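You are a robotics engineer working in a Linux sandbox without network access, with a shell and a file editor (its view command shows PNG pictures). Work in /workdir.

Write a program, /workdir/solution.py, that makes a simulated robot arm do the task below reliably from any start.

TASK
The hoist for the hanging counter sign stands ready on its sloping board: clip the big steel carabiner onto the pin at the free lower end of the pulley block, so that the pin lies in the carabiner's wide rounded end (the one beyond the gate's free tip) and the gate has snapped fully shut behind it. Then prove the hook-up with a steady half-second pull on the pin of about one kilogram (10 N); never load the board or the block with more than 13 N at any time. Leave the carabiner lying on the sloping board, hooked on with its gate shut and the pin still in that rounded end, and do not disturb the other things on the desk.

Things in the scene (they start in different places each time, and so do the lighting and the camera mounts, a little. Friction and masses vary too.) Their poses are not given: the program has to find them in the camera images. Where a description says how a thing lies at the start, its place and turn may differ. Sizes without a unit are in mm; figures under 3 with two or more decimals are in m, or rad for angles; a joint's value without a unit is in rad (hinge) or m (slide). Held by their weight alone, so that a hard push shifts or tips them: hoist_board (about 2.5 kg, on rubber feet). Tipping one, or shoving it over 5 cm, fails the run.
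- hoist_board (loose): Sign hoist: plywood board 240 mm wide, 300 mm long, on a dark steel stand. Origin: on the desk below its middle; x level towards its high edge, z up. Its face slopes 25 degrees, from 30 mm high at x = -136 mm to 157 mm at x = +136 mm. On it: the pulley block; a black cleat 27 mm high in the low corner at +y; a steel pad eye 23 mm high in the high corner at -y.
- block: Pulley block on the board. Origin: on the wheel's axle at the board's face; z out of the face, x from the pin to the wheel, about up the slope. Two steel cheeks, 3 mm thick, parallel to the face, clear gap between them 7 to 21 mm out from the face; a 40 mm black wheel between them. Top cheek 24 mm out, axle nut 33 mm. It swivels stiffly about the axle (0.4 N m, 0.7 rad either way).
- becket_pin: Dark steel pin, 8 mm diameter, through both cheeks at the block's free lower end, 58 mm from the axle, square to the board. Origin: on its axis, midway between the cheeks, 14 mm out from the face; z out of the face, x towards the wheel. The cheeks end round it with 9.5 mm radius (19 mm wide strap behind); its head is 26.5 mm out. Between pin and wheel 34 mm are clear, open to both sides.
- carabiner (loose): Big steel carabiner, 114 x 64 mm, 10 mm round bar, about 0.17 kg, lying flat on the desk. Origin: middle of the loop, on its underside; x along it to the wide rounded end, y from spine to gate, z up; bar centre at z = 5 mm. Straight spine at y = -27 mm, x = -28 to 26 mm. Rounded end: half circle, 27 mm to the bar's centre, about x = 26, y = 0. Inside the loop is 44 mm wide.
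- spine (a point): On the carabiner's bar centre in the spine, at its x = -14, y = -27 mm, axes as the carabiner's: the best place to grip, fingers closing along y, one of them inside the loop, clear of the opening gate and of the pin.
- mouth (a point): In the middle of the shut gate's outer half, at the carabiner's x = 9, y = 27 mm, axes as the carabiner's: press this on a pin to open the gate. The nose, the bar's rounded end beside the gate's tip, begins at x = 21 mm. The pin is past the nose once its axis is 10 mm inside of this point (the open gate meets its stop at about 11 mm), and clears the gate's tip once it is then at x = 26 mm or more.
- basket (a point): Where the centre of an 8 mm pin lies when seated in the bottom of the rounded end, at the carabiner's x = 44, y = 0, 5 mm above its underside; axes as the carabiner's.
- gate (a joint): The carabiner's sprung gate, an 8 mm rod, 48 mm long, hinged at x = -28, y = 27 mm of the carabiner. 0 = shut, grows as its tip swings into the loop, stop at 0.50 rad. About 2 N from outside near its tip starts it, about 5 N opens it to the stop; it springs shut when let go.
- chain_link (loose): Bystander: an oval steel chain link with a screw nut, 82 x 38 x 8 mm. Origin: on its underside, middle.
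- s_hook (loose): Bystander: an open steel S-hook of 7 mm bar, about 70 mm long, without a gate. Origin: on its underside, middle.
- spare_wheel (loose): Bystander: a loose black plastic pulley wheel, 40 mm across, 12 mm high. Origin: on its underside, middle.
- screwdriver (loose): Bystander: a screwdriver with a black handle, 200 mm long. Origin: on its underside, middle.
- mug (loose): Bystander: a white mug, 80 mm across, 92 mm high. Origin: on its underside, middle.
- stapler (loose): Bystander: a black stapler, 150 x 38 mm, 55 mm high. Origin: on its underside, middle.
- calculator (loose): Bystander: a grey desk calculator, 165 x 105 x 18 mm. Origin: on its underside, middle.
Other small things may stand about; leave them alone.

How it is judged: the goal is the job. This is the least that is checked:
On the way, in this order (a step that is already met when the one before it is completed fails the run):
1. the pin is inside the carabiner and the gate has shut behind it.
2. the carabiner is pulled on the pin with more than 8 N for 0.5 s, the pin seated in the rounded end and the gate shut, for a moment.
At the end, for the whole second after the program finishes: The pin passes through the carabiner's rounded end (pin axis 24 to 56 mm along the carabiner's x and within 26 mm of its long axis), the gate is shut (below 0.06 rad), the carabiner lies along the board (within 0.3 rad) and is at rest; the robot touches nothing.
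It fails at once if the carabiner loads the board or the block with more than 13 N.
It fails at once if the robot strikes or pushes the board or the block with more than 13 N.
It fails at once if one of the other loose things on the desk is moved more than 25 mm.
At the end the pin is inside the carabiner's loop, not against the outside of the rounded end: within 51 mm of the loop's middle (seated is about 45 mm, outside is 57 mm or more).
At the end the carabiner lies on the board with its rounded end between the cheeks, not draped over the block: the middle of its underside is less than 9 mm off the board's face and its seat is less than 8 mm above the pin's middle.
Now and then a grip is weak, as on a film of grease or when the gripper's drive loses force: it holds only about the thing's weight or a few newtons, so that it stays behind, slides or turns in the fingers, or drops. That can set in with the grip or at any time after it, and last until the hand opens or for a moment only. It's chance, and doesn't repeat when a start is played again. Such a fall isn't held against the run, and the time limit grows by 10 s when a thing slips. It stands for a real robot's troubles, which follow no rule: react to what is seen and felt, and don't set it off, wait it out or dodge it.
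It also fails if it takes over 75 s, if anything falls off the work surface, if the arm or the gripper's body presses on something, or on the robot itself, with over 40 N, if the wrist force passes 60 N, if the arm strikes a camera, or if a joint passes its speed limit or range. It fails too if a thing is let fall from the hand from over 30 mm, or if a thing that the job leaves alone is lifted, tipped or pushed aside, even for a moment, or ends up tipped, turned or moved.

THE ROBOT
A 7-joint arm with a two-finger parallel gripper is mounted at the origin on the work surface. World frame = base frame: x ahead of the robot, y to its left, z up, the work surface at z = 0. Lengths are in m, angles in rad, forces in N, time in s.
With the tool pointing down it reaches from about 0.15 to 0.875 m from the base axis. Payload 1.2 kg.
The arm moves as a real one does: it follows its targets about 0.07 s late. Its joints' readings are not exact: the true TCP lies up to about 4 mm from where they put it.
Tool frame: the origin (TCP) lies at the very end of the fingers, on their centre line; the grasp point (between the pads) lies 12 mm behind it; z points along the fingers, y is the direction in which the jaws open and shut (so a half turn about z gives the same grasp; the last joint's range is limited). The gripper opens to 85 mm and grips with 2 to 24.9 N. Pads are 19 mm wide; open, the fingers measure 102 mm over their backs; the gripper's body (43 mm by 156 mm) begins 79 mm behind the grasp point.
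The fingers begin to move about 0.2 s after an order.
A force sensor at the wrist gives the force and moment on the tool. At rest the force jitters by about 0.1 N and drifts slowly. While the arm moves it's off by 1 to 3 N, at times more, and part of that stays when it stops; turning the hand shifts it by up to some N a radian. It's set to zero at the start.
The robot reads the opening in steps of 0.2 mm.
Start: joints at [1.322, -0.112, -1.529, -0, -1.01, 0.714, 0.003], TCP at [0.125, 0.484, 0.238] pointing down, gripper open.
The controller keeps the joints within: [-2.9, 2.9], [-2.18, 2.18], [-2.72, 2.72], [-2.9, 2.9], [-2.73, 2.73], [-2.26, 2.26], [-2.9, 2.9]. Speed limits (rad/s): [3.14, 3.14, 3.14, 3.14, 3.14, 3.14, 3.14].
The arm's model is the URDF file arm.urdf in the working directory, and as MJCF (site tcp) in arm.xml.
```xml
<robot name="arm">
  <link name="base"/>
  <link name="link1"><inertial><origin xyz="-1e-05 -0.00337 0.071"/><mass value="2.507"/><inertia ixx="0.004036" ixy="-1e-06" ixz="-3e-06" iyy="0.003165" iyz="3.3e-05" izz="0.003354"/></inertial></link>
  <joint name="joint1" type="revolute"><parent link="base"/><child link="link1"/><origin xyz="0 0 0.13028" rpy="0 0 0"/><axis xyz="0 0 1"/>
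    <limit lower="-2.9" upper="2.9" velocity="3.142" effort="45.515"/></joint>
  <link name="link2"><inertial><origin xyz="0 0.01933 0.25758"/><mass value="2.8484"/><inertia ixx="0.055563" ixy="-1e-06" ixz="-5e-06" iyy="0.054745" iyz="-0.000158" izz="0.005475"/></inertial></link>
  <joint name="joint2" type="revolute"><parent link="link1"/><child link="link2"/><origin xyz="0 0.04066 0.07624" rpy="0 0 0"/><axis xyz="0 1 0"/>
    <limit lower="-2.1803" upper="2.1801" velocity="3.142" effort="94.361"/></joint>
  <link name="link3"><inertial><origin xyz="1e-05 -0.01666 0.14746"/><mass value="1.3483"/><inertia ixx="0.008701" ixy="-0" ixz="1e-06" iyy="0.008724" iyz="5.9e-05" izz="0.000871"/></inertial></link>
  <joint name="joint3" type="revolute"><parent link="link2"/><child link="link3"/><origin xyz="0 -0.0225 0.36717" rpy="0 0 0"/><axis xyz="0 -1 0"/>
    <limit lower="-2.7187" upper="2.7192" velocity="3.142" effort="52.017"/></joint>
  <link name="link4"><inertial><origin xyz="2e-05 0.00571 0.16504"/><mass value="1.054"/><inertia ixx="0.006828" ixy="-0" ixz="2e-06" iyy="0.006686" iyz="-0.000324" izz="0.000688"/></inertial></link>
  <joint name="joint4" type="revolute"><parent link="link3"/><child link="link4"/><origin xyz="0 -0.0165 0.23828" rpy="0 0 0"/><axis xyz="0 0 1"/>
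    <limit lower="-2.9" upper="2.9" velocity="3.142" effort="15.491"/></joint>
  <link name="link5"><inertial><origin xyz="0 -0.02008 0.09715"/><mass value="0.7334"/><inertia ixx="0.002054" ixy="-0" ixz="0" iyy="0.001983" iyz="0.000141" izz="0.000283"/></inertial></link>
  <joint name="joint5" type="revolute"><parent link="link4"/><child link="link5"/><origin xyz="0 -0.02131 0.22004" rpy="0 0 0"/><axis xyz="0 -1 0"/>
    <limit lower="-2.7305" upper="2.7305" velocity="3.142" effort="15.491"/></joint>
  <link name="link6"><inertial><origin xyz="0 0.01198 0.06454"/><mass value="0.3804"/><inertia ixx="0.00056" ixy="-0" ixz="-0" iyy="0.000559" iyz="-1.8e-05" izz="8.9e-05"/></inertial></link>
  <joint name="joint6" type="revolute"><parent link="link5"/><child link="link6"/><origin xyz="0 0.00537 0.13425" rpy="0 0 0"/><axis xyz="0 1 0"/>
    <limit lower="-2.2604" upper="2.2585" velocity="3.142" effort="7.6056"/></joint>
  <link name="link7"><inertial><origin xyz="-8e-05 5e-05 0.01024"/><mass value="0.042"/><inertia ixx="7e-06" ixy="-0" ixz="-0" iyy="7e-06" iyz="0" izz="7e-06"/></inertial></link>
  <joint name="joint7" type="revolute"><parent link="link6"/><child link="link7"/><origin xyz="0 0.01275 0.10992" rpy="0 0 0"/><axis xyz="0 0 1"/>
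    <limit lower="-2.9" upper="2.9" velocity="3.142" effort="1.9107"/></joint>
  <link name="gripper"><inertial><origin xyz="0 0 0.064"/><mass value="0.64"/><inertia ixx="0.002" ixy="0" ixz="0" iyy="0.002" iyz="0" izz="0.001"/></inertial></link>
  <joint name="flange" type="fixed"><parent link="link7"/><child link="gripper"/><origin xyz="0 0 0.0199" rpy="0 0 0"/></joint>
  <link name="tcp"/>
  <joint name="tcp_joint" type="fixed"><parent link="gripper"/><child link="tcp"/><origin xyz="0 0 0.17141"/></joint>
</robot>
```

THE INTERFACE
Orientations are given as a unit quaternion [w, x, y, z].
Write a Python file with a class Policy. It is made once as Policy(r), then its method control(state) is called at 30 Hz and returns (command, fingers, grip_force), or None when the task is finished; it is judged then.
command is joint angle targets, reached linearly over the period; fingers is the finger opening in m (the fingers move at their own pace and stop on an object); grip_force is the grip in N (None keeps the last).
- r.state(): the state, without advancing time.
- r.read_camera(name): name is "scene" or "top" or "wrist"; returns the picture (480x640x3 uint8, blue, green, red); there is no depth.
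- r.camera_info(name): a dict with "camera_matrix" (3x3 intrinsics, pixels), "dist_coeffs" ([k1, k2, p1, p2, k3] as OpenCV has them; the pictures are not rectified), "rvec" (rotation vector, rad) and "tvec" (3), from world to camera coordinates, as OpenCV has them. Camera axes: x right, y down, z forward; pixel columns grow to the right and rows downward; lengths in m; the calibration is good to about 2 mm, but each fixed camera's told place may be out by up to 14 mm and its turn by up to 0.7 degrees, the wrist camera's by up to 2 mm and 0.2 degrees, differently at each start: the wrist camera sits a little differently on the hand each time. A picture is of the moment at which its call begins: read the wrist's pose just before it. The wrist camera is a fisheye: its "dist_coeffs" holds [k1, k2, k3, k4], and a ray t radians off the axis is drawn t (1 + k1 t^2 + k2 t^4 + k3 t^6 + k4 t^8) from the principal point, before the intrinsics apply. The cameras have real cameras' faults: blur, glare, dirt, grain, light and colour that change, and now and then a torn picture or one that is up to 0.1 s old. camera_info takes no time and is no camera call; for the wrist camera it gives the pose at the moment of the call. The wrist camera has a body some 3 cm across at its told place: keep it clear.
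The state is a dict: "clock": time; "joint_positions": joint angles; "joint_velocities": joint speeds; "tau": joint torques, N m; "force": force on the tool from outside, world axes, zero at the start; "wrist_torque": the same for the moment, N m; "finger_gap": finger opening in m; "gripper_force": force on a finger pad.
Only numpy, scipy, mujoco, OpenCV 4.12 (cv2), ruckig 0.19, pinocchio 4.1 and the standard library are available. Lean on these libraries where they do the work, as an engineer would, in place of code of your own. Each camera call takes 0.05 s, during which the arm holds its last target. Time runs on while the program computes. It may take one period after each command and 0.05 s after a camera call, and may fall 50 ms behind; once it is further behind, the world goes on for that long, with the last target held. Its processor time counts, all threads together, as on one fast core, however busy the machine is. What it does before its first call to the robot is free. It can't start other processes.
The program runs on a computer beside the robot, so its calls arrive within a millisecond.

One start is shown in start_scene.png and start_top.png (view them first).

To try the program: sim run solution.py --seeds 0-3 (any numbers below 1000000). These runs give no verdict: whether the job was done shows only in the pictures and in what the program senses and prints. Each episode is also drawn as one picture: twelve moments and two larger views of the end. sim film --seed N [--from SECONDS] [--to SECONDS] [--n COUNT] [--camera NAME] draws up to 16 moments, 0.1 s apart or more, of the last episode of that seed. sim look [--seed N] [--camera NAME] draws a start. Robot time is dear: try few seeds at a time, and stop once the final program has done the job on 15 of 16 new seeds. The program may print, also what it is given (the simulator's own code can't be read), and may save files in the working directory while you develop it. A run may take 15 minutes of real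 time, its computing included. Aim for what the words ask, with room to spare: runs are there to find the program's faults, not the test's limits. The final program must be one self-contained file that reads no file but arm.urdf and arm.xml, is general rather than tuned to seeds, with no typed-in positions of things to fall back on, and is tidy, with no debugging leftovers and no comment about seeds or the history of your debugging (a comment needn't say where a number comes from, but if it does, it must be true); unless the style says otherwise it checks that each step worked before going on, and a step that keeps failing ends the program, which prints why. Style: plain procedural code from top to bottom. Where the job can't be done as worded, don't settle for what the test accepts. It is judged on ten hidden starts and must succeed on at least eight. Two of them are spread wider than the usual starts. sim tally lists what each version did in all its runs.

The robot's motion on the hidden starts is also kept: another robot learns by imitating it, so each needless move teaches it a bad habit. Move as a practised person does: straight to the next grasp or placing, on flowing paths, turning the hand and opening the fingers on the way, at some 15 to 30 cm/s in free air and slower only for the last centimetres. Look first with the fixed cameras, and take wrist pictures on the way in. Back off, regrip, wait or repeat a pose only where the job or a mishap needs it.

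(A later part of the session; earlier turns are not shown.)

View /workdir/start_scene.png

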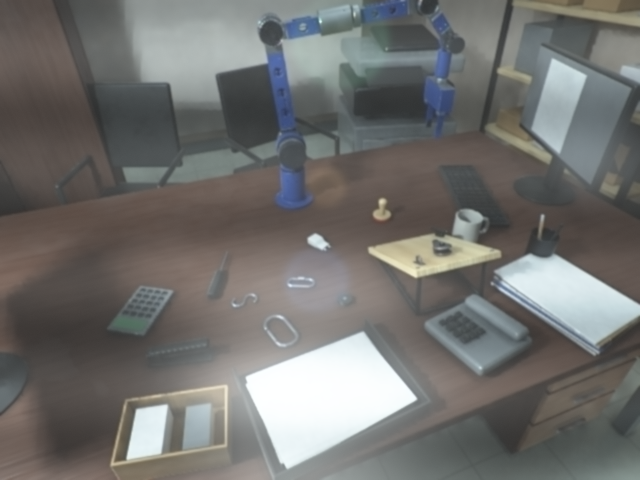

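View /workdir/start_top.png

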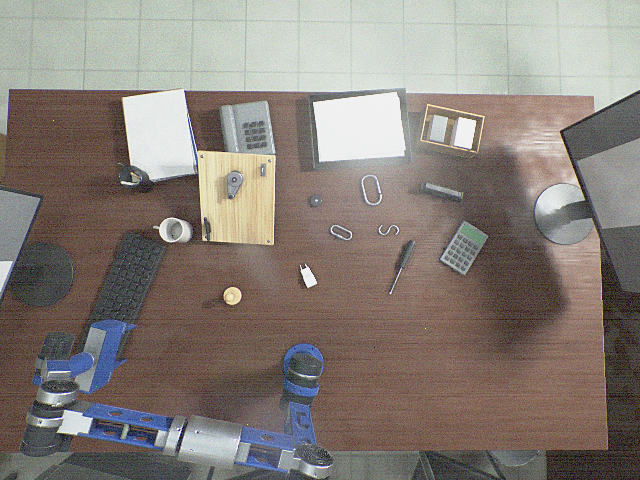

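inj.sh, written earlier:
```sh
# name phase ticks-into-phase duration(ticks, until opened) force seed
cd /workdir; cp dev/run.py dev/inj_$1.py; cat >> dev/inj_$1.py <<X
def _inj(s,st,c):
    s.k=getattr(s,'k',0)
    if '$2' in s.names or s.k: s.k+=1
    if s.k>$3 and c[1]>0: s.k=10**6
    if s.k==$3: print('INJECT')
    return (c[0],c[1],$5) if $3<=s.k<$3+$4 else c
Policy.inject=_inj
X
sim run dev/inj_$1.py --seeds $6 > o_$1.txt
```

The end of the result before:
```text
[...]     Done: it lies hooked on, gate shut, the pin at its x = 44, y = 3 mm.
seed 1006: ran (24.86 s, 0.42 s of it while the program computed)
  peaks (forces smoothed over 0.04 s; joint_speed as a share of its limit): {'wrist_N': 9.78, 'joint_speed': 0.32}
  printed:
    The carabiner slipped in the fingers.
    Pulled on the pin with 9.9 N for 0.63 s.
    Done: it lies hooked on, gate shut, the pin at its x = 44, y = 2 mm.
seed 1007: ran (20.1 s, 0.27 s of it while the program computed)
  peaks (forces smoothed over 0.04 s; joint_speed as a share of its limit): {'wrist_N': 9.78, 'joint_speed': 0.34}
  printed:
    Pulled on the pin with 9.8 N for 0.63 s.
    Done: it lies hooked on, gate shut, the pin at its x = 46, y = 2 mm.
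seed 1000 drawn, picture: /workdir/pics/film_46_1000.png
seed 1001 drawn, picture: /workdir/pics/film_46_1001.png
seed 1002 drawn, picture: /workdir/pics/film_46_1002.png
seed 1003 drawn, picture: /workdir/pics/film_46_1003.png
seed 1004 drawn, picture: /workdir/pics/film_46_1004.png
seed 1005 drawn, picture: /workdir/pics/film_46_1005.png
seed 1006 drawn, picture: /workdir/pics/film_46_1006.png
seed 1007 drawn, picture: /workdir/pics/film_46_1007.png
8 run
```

```bash
cd /workdir; sh dev/inj.sh a carry 40 9 4.3 8; cut -c1-130 o_a.txt; f=$(sim film --seed 8 --from 7 --to 14.5 --n 12 --camera wrist | grep -o '/workdir.*png'); python3 -c "
import cv2,numpy as np
a=cv2.imread('$f');t=[cv2.resize(a[y+110:y+210,x+160:x+280],None,fx=3.3,fy=3.3,interpolation=cv2.INTER_CUBIC) for y in range(0,a.shape[0],300) for x in range(0,a.shape[1],400)] if a.shape[0]%300==0 else None
cv2.imwrite('m.png',np.vstack([np.hstack(t[i:i+4]) for i in (0,4,8)]) if t else cv2.resize(a,None,fx=1.6,fy=1.6))"
```

View /workdir/m.png

```text
seed 8: ran (29.29 s, 0.51 s of it while the program computed)
  peaks (forces smoothed over 0.04 s; joint_speed as a share of its limit): {'wrist_N': 9.87, 'joint_speed': 0.36}
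  printed:
    [0.00] data/r19136857.pkl
    [6.83] INJECT
    [7.08] The carabiner slipped in the fingers.
    [24.94] Pulled on the pin with 9.9 N for 0.63 s.
    [27.94] Done: it lies hooked on, gate shut, the pin at its x = 43, y = 2 mm.
seed 8 drawn, picture: /workdir/pics/film_47_8.png
1 run
```

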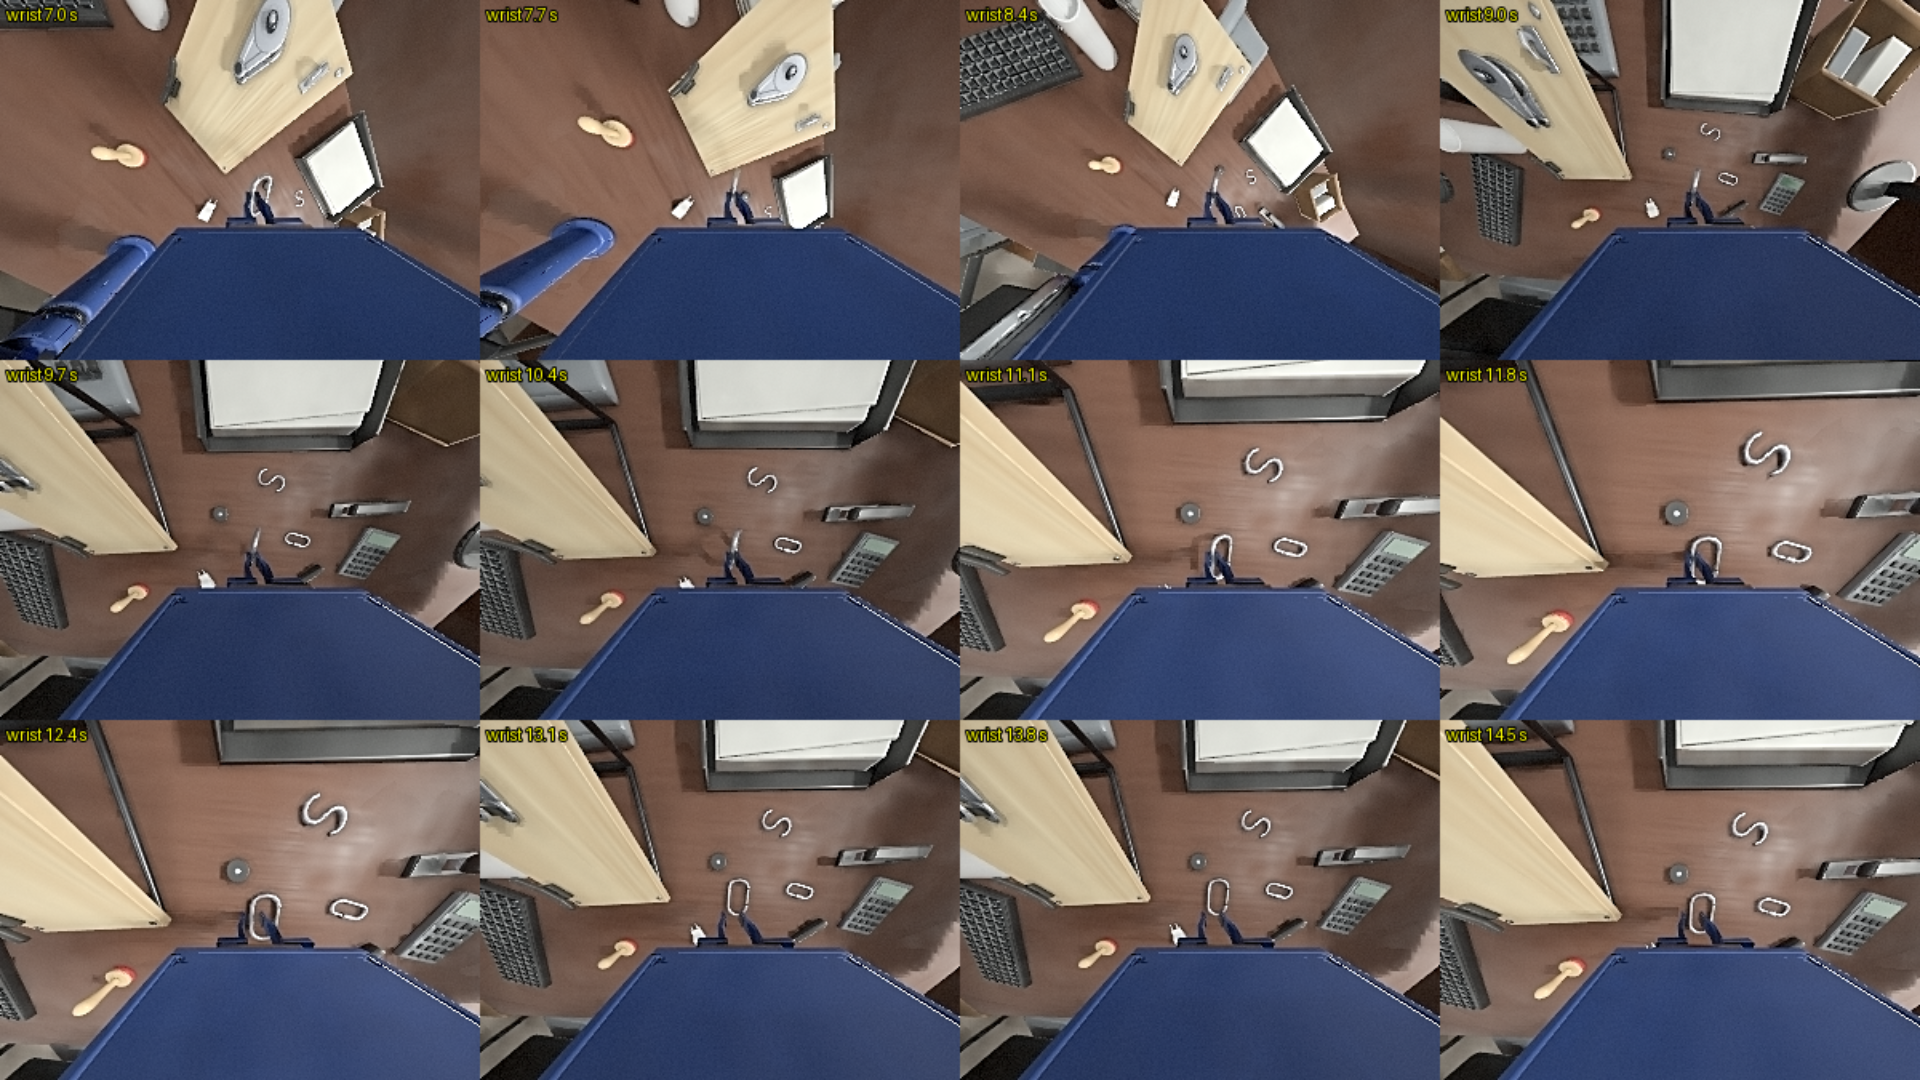

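```bash
cd /workdir; sim run solution.py --seeds 1008-1015 | grep -v drawn | cut -c1-150; python3 - <<'E'
import cv2,numpy as np,glob
t=[]
for s in range(1000,1016):
    a=cv2.imread(glob.glob(f'pics/film_*_{s}.png')[0])[675:]
    w=cv2.resize(a[190:290,275:375],(240,240),interpolation=cv2.INTER_CUBIC);o=cv2.resize(a[130:250,765:885],(240,240),interpolation=cv2.INTER_CUBIC)
    t.append(cv2.putText(np.hstack([w,o]),str(s),(3,16),0,.6,(0,0,255),2))
cv2.imwrite('m.png',np.vstack([np.hstack(t[i:i+4]) for i in range(0,16,4)]))
E
```

View /workdir/m.png

```text
seed 1008: ran (18.83 s, 0.27 s of it while the program computed)
  peaks (forces smoothed over 0.04 s; joint_speed as a share of its limit): {'wrist_N': 9.89, 'joint_speed': 0.4}
  printed:
    Pulled on the pin with 10.0 N for 0.63 s.
    Done: it lies hooked on, gate shut, the pin at its x = 44, y = 3 mm.
seed 1009: ran (18.38 s, 0.28 s of it while the program computed)
  peaks (forces smoothed over 0.04 s; joint_speed as a share of its limit): {'wrist_N': 10.1, 'joint_speed': 0.43}
  printed:
    Pulled on the pin with 9.8 N for 0.63 s.
    Done: it lies hooked on, gate shut, the pin at its x = 44, y = 2 mm.
seed 1010: ran (18.46 s, 0.26 s of it while the program computed)
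  peaks (forces smoothed over 0.04 s; joint_speed as a share of its limit): {'wrist_N': 9.66, 'joint_speed': 0.51}
  printed:
    Pulled on the pin with 9.8 N for 0.63 s.
    Done: it lies hooked on, gate shut, the pin at its x = 45, y = 2 mm.
seed 1011: ran (19.16 s, 0.29 s of it while the program computed)
  peaks (forces smoothed over 0.04 s; joint_speed as a share of its limit): {'wrist_N': 9.32, 'joint_speed': 0.38}
  printed:
    Pulled on the pin with 9.9 N for 0.63 s.
    Done: it lies hooked on, gate shut, the pin at its x = 44, y = 2 mm.
seed 1012: ran (18.57 s, 0.28 s of it while the program computed)
  peaks (forces smoothed over 0.04 s; joint_speed as a share of its limit): {'wrist_N': 9.67, 'joint_speed': 0.28}
  printed:
    Pulled on the pin with 10.0 N for 0.63 s.
    Done: it lies hooked on, gate shut, the pin at its x = 43, y = 2 mm.
seed 1013: ran (18.65 s, 0.25 s of it while the program computed)
  peaks (forces smoothed over 0.04 s; joint_speed as a share of its limit): {'wrist_N': 9.58, 'joint_speed': 0.29}
  printed:
    Pulled on the pin with 9.9 N for 0.63 s.
    Done: it lies hooked on, gate shut, the pin at its x = 42, y = 3 mm.
seed 1014: ran (19.37 s, 0.31 s of it while the program computed)
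  peaks (forces smoothed over 0.04 s; joint_speed as a share of its limit): {'wrist_N': 10.05, 'joint_speed': 0.44}
  printed:
    Pulled on the pin with 10.0 N for 0.63 s.
    Done: it lies hooked on, gate shut, the pin at its x = 44, y = 1 mm.
seed 1015: ran (17.82 s, 0.23 s of it while the program computed)
  peaks (forces smoothed over 0.04 s; joint_speed as a share of its limit): {'wrist_N': 9.97, 'joint_speed': 0.34}
  printed:
    Pulled on the pin with 10.0 N for 0.63 s.
    Done: it lies hooked on, gate shut, the pin at its x = 44, y = 2 mm.
8 run
```

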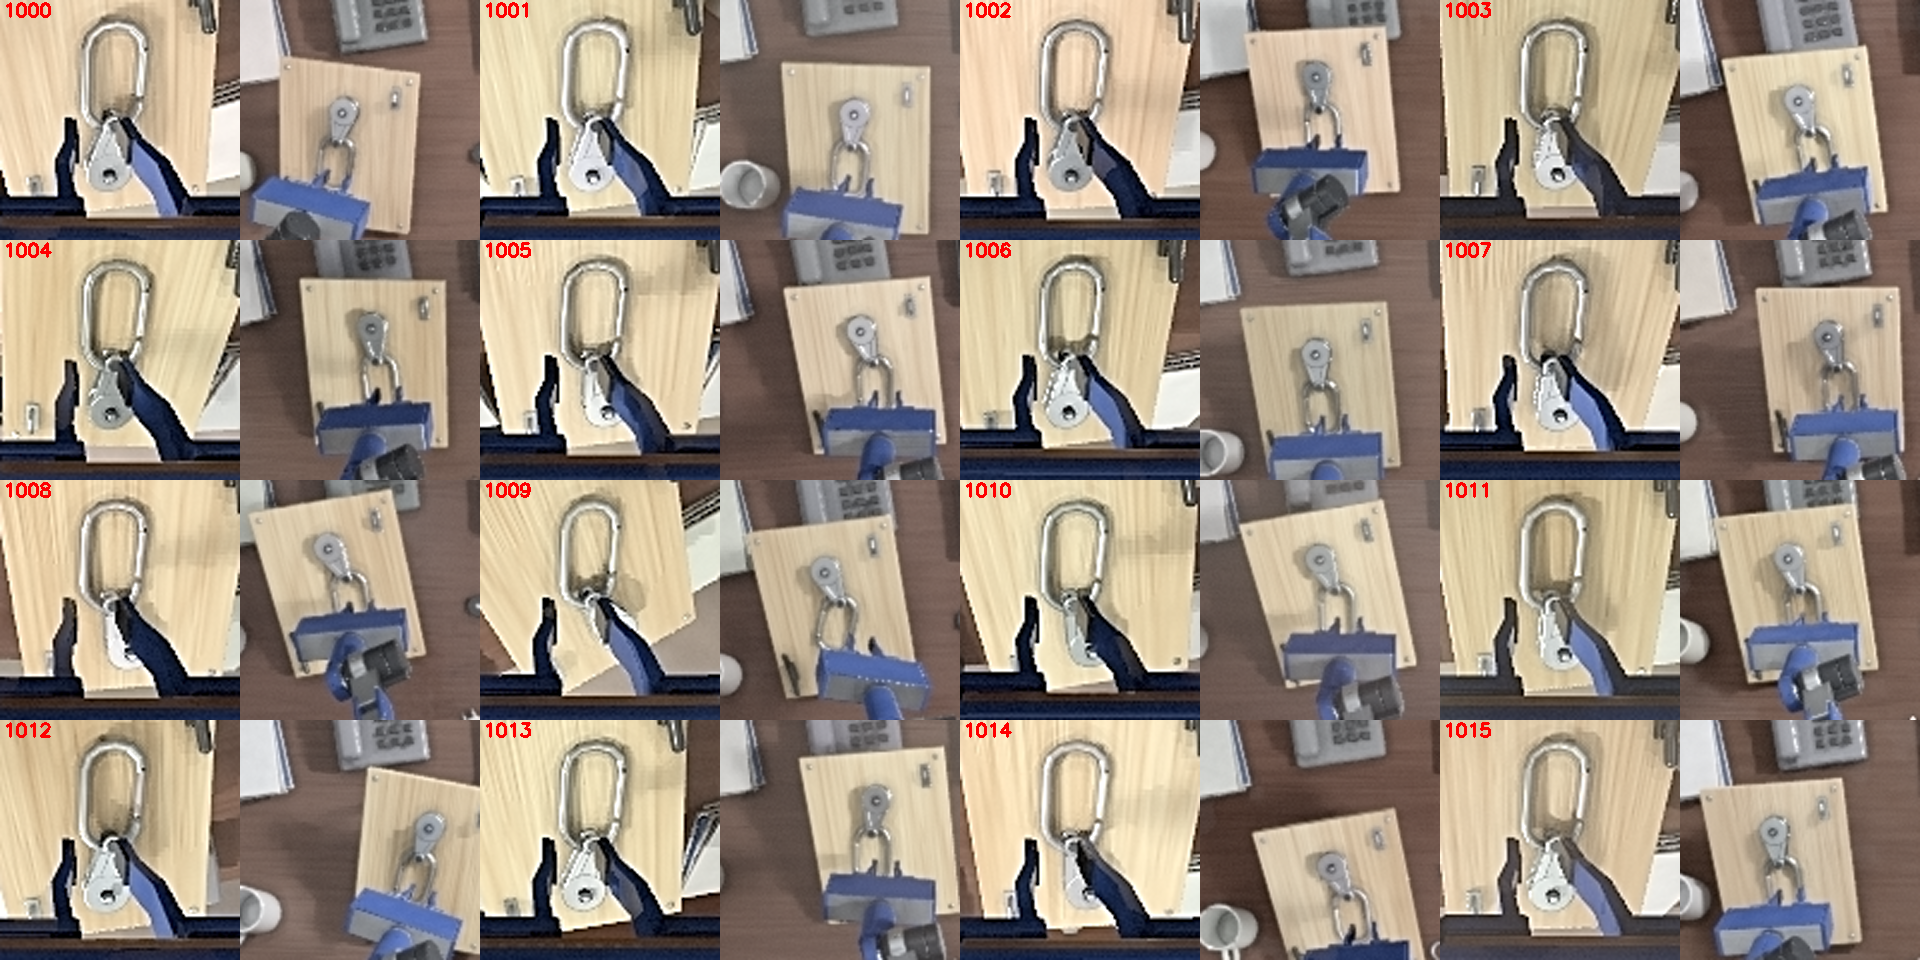

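```bash
cd /workdir; for s in $(seq 1000 1015); do f=$(sim film --seed $s --n 2 --camera top | grep -o '/workdir.*png'); cp $f data/se_$s.png; done; sim tally | tail -8; python3 - <<'E'
import cv2,numpy as np,glob
t=[]
for s in range(1000,1016):
    a=cv2.imread(f'data/se_{s}.png');h,w=a.shape[:2];w=h*4//3
    d=cv2.absdiff(a[:,:w],a[:,w:2*w]).max(2);g=cv2.cvtColor(cv2.cvtColor(a[:,:w],6),8);g[d>35]=(0,0,255)
    t.append(cv2.putText(cv2.resize(g[int(h*.18):int(h*.7),int(w*.18):int(w*.8)],(480,300)),str(s),(3,16),0,.6,(0,255,255),2))
z=[cv2.resize(cv2.imread(glob.glob(f'pics/film_*_{s}.png')[0])[805:925,765:885],(480,480),interpolation=cv2.INTER_CUBIC) for s in(1009,1010,1005,1008)]
cv2.imwrite('m.png',np.vstack([np.hstack(t[i:i+4]) for i in range(0,16,4)]+[np.hstack(z)]))
E
```

View /workdir/m.png

```text
version 12, dev/inj_a.py: 1 runs, on seeds 7; peak wrist force 10 N, highest fall 19 mm, largest shift of a thing to be left alone 0 mm
version 13, dev/inj_b.py: 1 runs, on seeds 4; peak wrist force 10 N, highest fall 11 mm, largest shift of a thing to be left alone 0 mm
version 14, dev/inj_c.py: 1 runs, on seeds 5; peak wrist force 10 N, highest fall 0 mm, largest shift of a thing to be left alone 0 mm
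version 15, dev/inj_d.py: 1 runs, on seeds 6; peak wrist force 10 N, highest fall 0 mm, largest shift of a thing to be left alone 0 mm
version 16, dev/inj_a.py: 1 runs, on seeds 8; peak wrist force 10 N, highest fall 0 mm, largest shift of a thing to be left alone 0 mm
version 17, dev/inj_e.py: 1 runs, on seeds 9; peak wrist force 10 N, highest fall 0 mm, largest shift of a thing to be left alone 0 mm
version 18, solution.py as it stands: 16 runs, on seeds 1000-1015; peak wrist force 10 N, highest fall 0 mm, largest shift of a thing to be left alone 0 mm
version 19, dev/inj_a.py: 1 runs, on seeds 8; peak wrist force 10 N, highest fall 0 mm, largest shift of a thing to be left alone 0 mm
```

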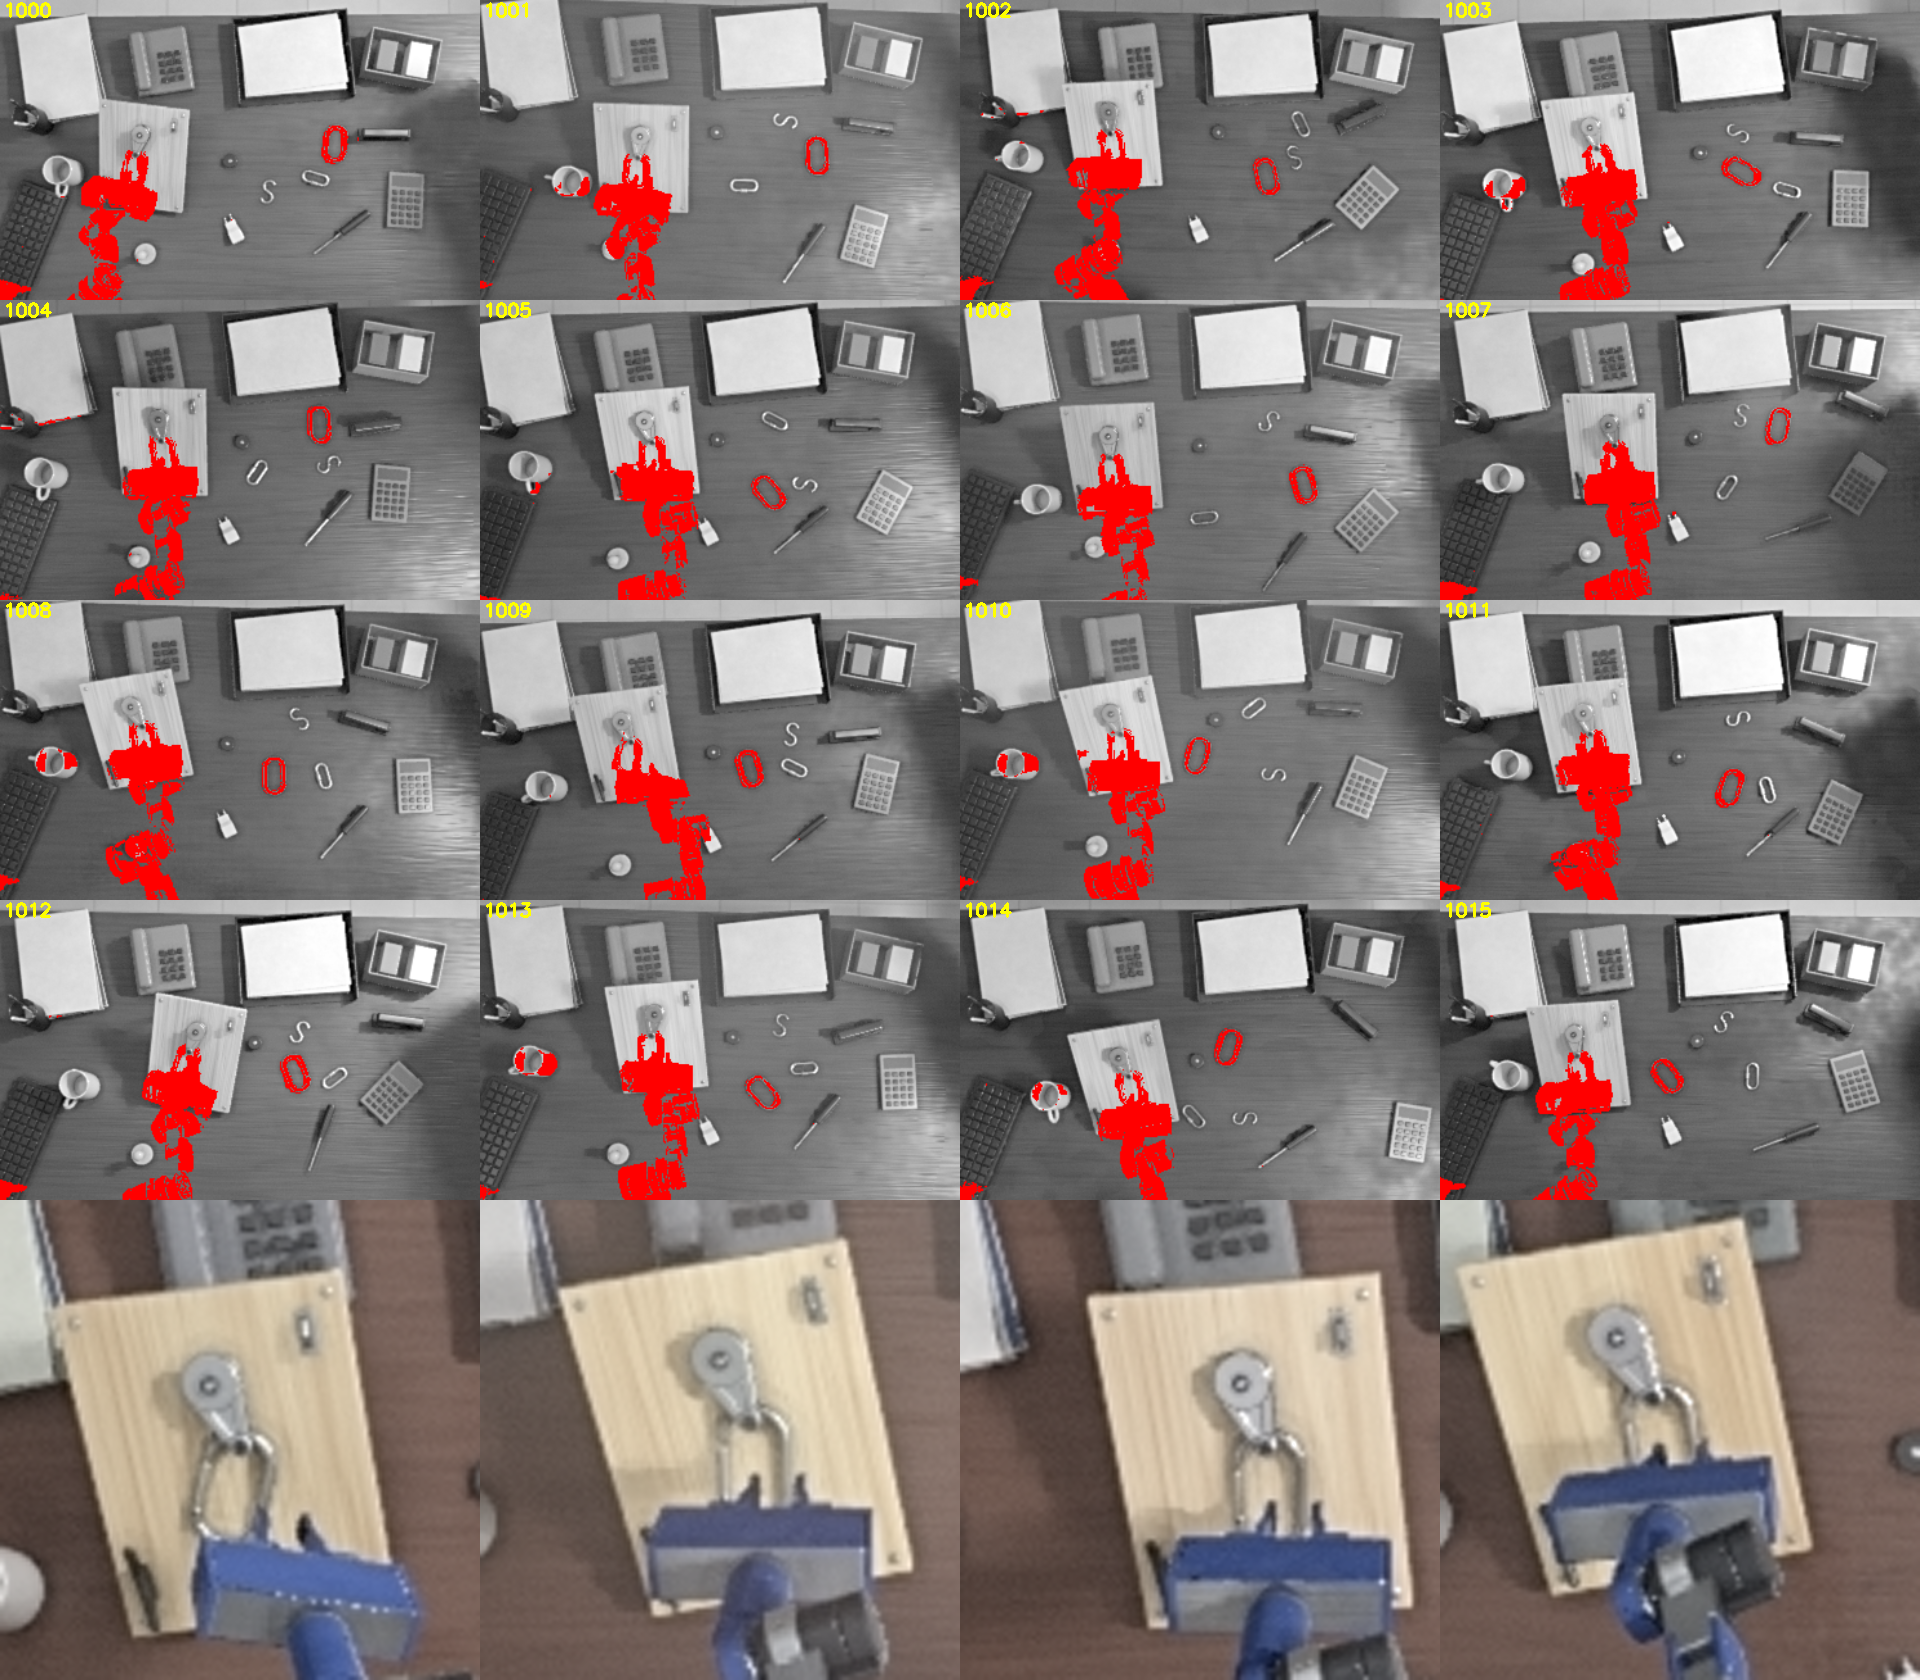

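```bash
cd /workdir && python -m py_compile solution.py && wc -l solution.py && sim tally | tail -150
```

```text
1090 solution.py
versions 1-7: 10 runs
version 8, dev/run.py: 6 runs, on seeds 18,23,28-29,35,45; peak wrist force 10 N, highest fall 13 mm, largest shift of a thing to be left alone 0 mm
version 9, dev/run.py: 4 runs, on seeds 18,23,28-29; peak wrist force 11 N, highest fall 1 mm, largest shift of a thing to be left alone 0 mm
version 10, dev/run.py: 8 runs, on seeds 11,20,24-25,31,35,37-38; peak wrist force 70 N, highest fall 6 mm, largest shift of a thing to be left alone 0 mm
version 11, dev/run.py: 4 runs, on seeds 7,12,17,25; peak wrist force 11 N, highest fall 10 mm, largest shift of a thing to be left alone 0 mm
version 12, dev/inj_a.py: 1 runs, on seeds 7; peak wrist force 10 N, highest fall 19 mm, largest shift of a thing to be left alone 0 mm
version 13, dev/inj_b.py: 1 runs, on seeds 4; peak wrist force 10 N, highest fall 11 mm, largest shift of a thing to be left alone 0 mm
version 14, dev/inj_c.py: 1 runs, on seeds 5; peak wrist force 10 N, highest fall 0 mm, largest shift of a thing to be left alone 0 mm
version 15, dev/inj_d.py: 1 runs, on seeds 6; peak wrist force 10 N, highest fall 0 mm, largest shift of a thing to be left alone 0 mm
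version 16, dev/inj_a.py: 1 runs, on seeds 8; peak wrist force 10 N, highest fall 0 mm, largest shift of a thing to be left alone 0 mm
version 17, dev/inj_e.py: 1 runs, on seeds 9; peak wrist force 10 N, highest fall 0 mm, largest shift of a thing to be left alone 0 mm
version 18, solution.py as it stands: 16 runs, on seeds 1000-1015; peak wrist force 10 N, highest fall 0 mm, largest shift of a thing to be left alone 0 mm
version 19, dev/inj_a.py: 1 runs, on seeds 8; peak wrist force 10 N, highest fall 0 mm, largest shift of a thing to be left alone 0 mm
```

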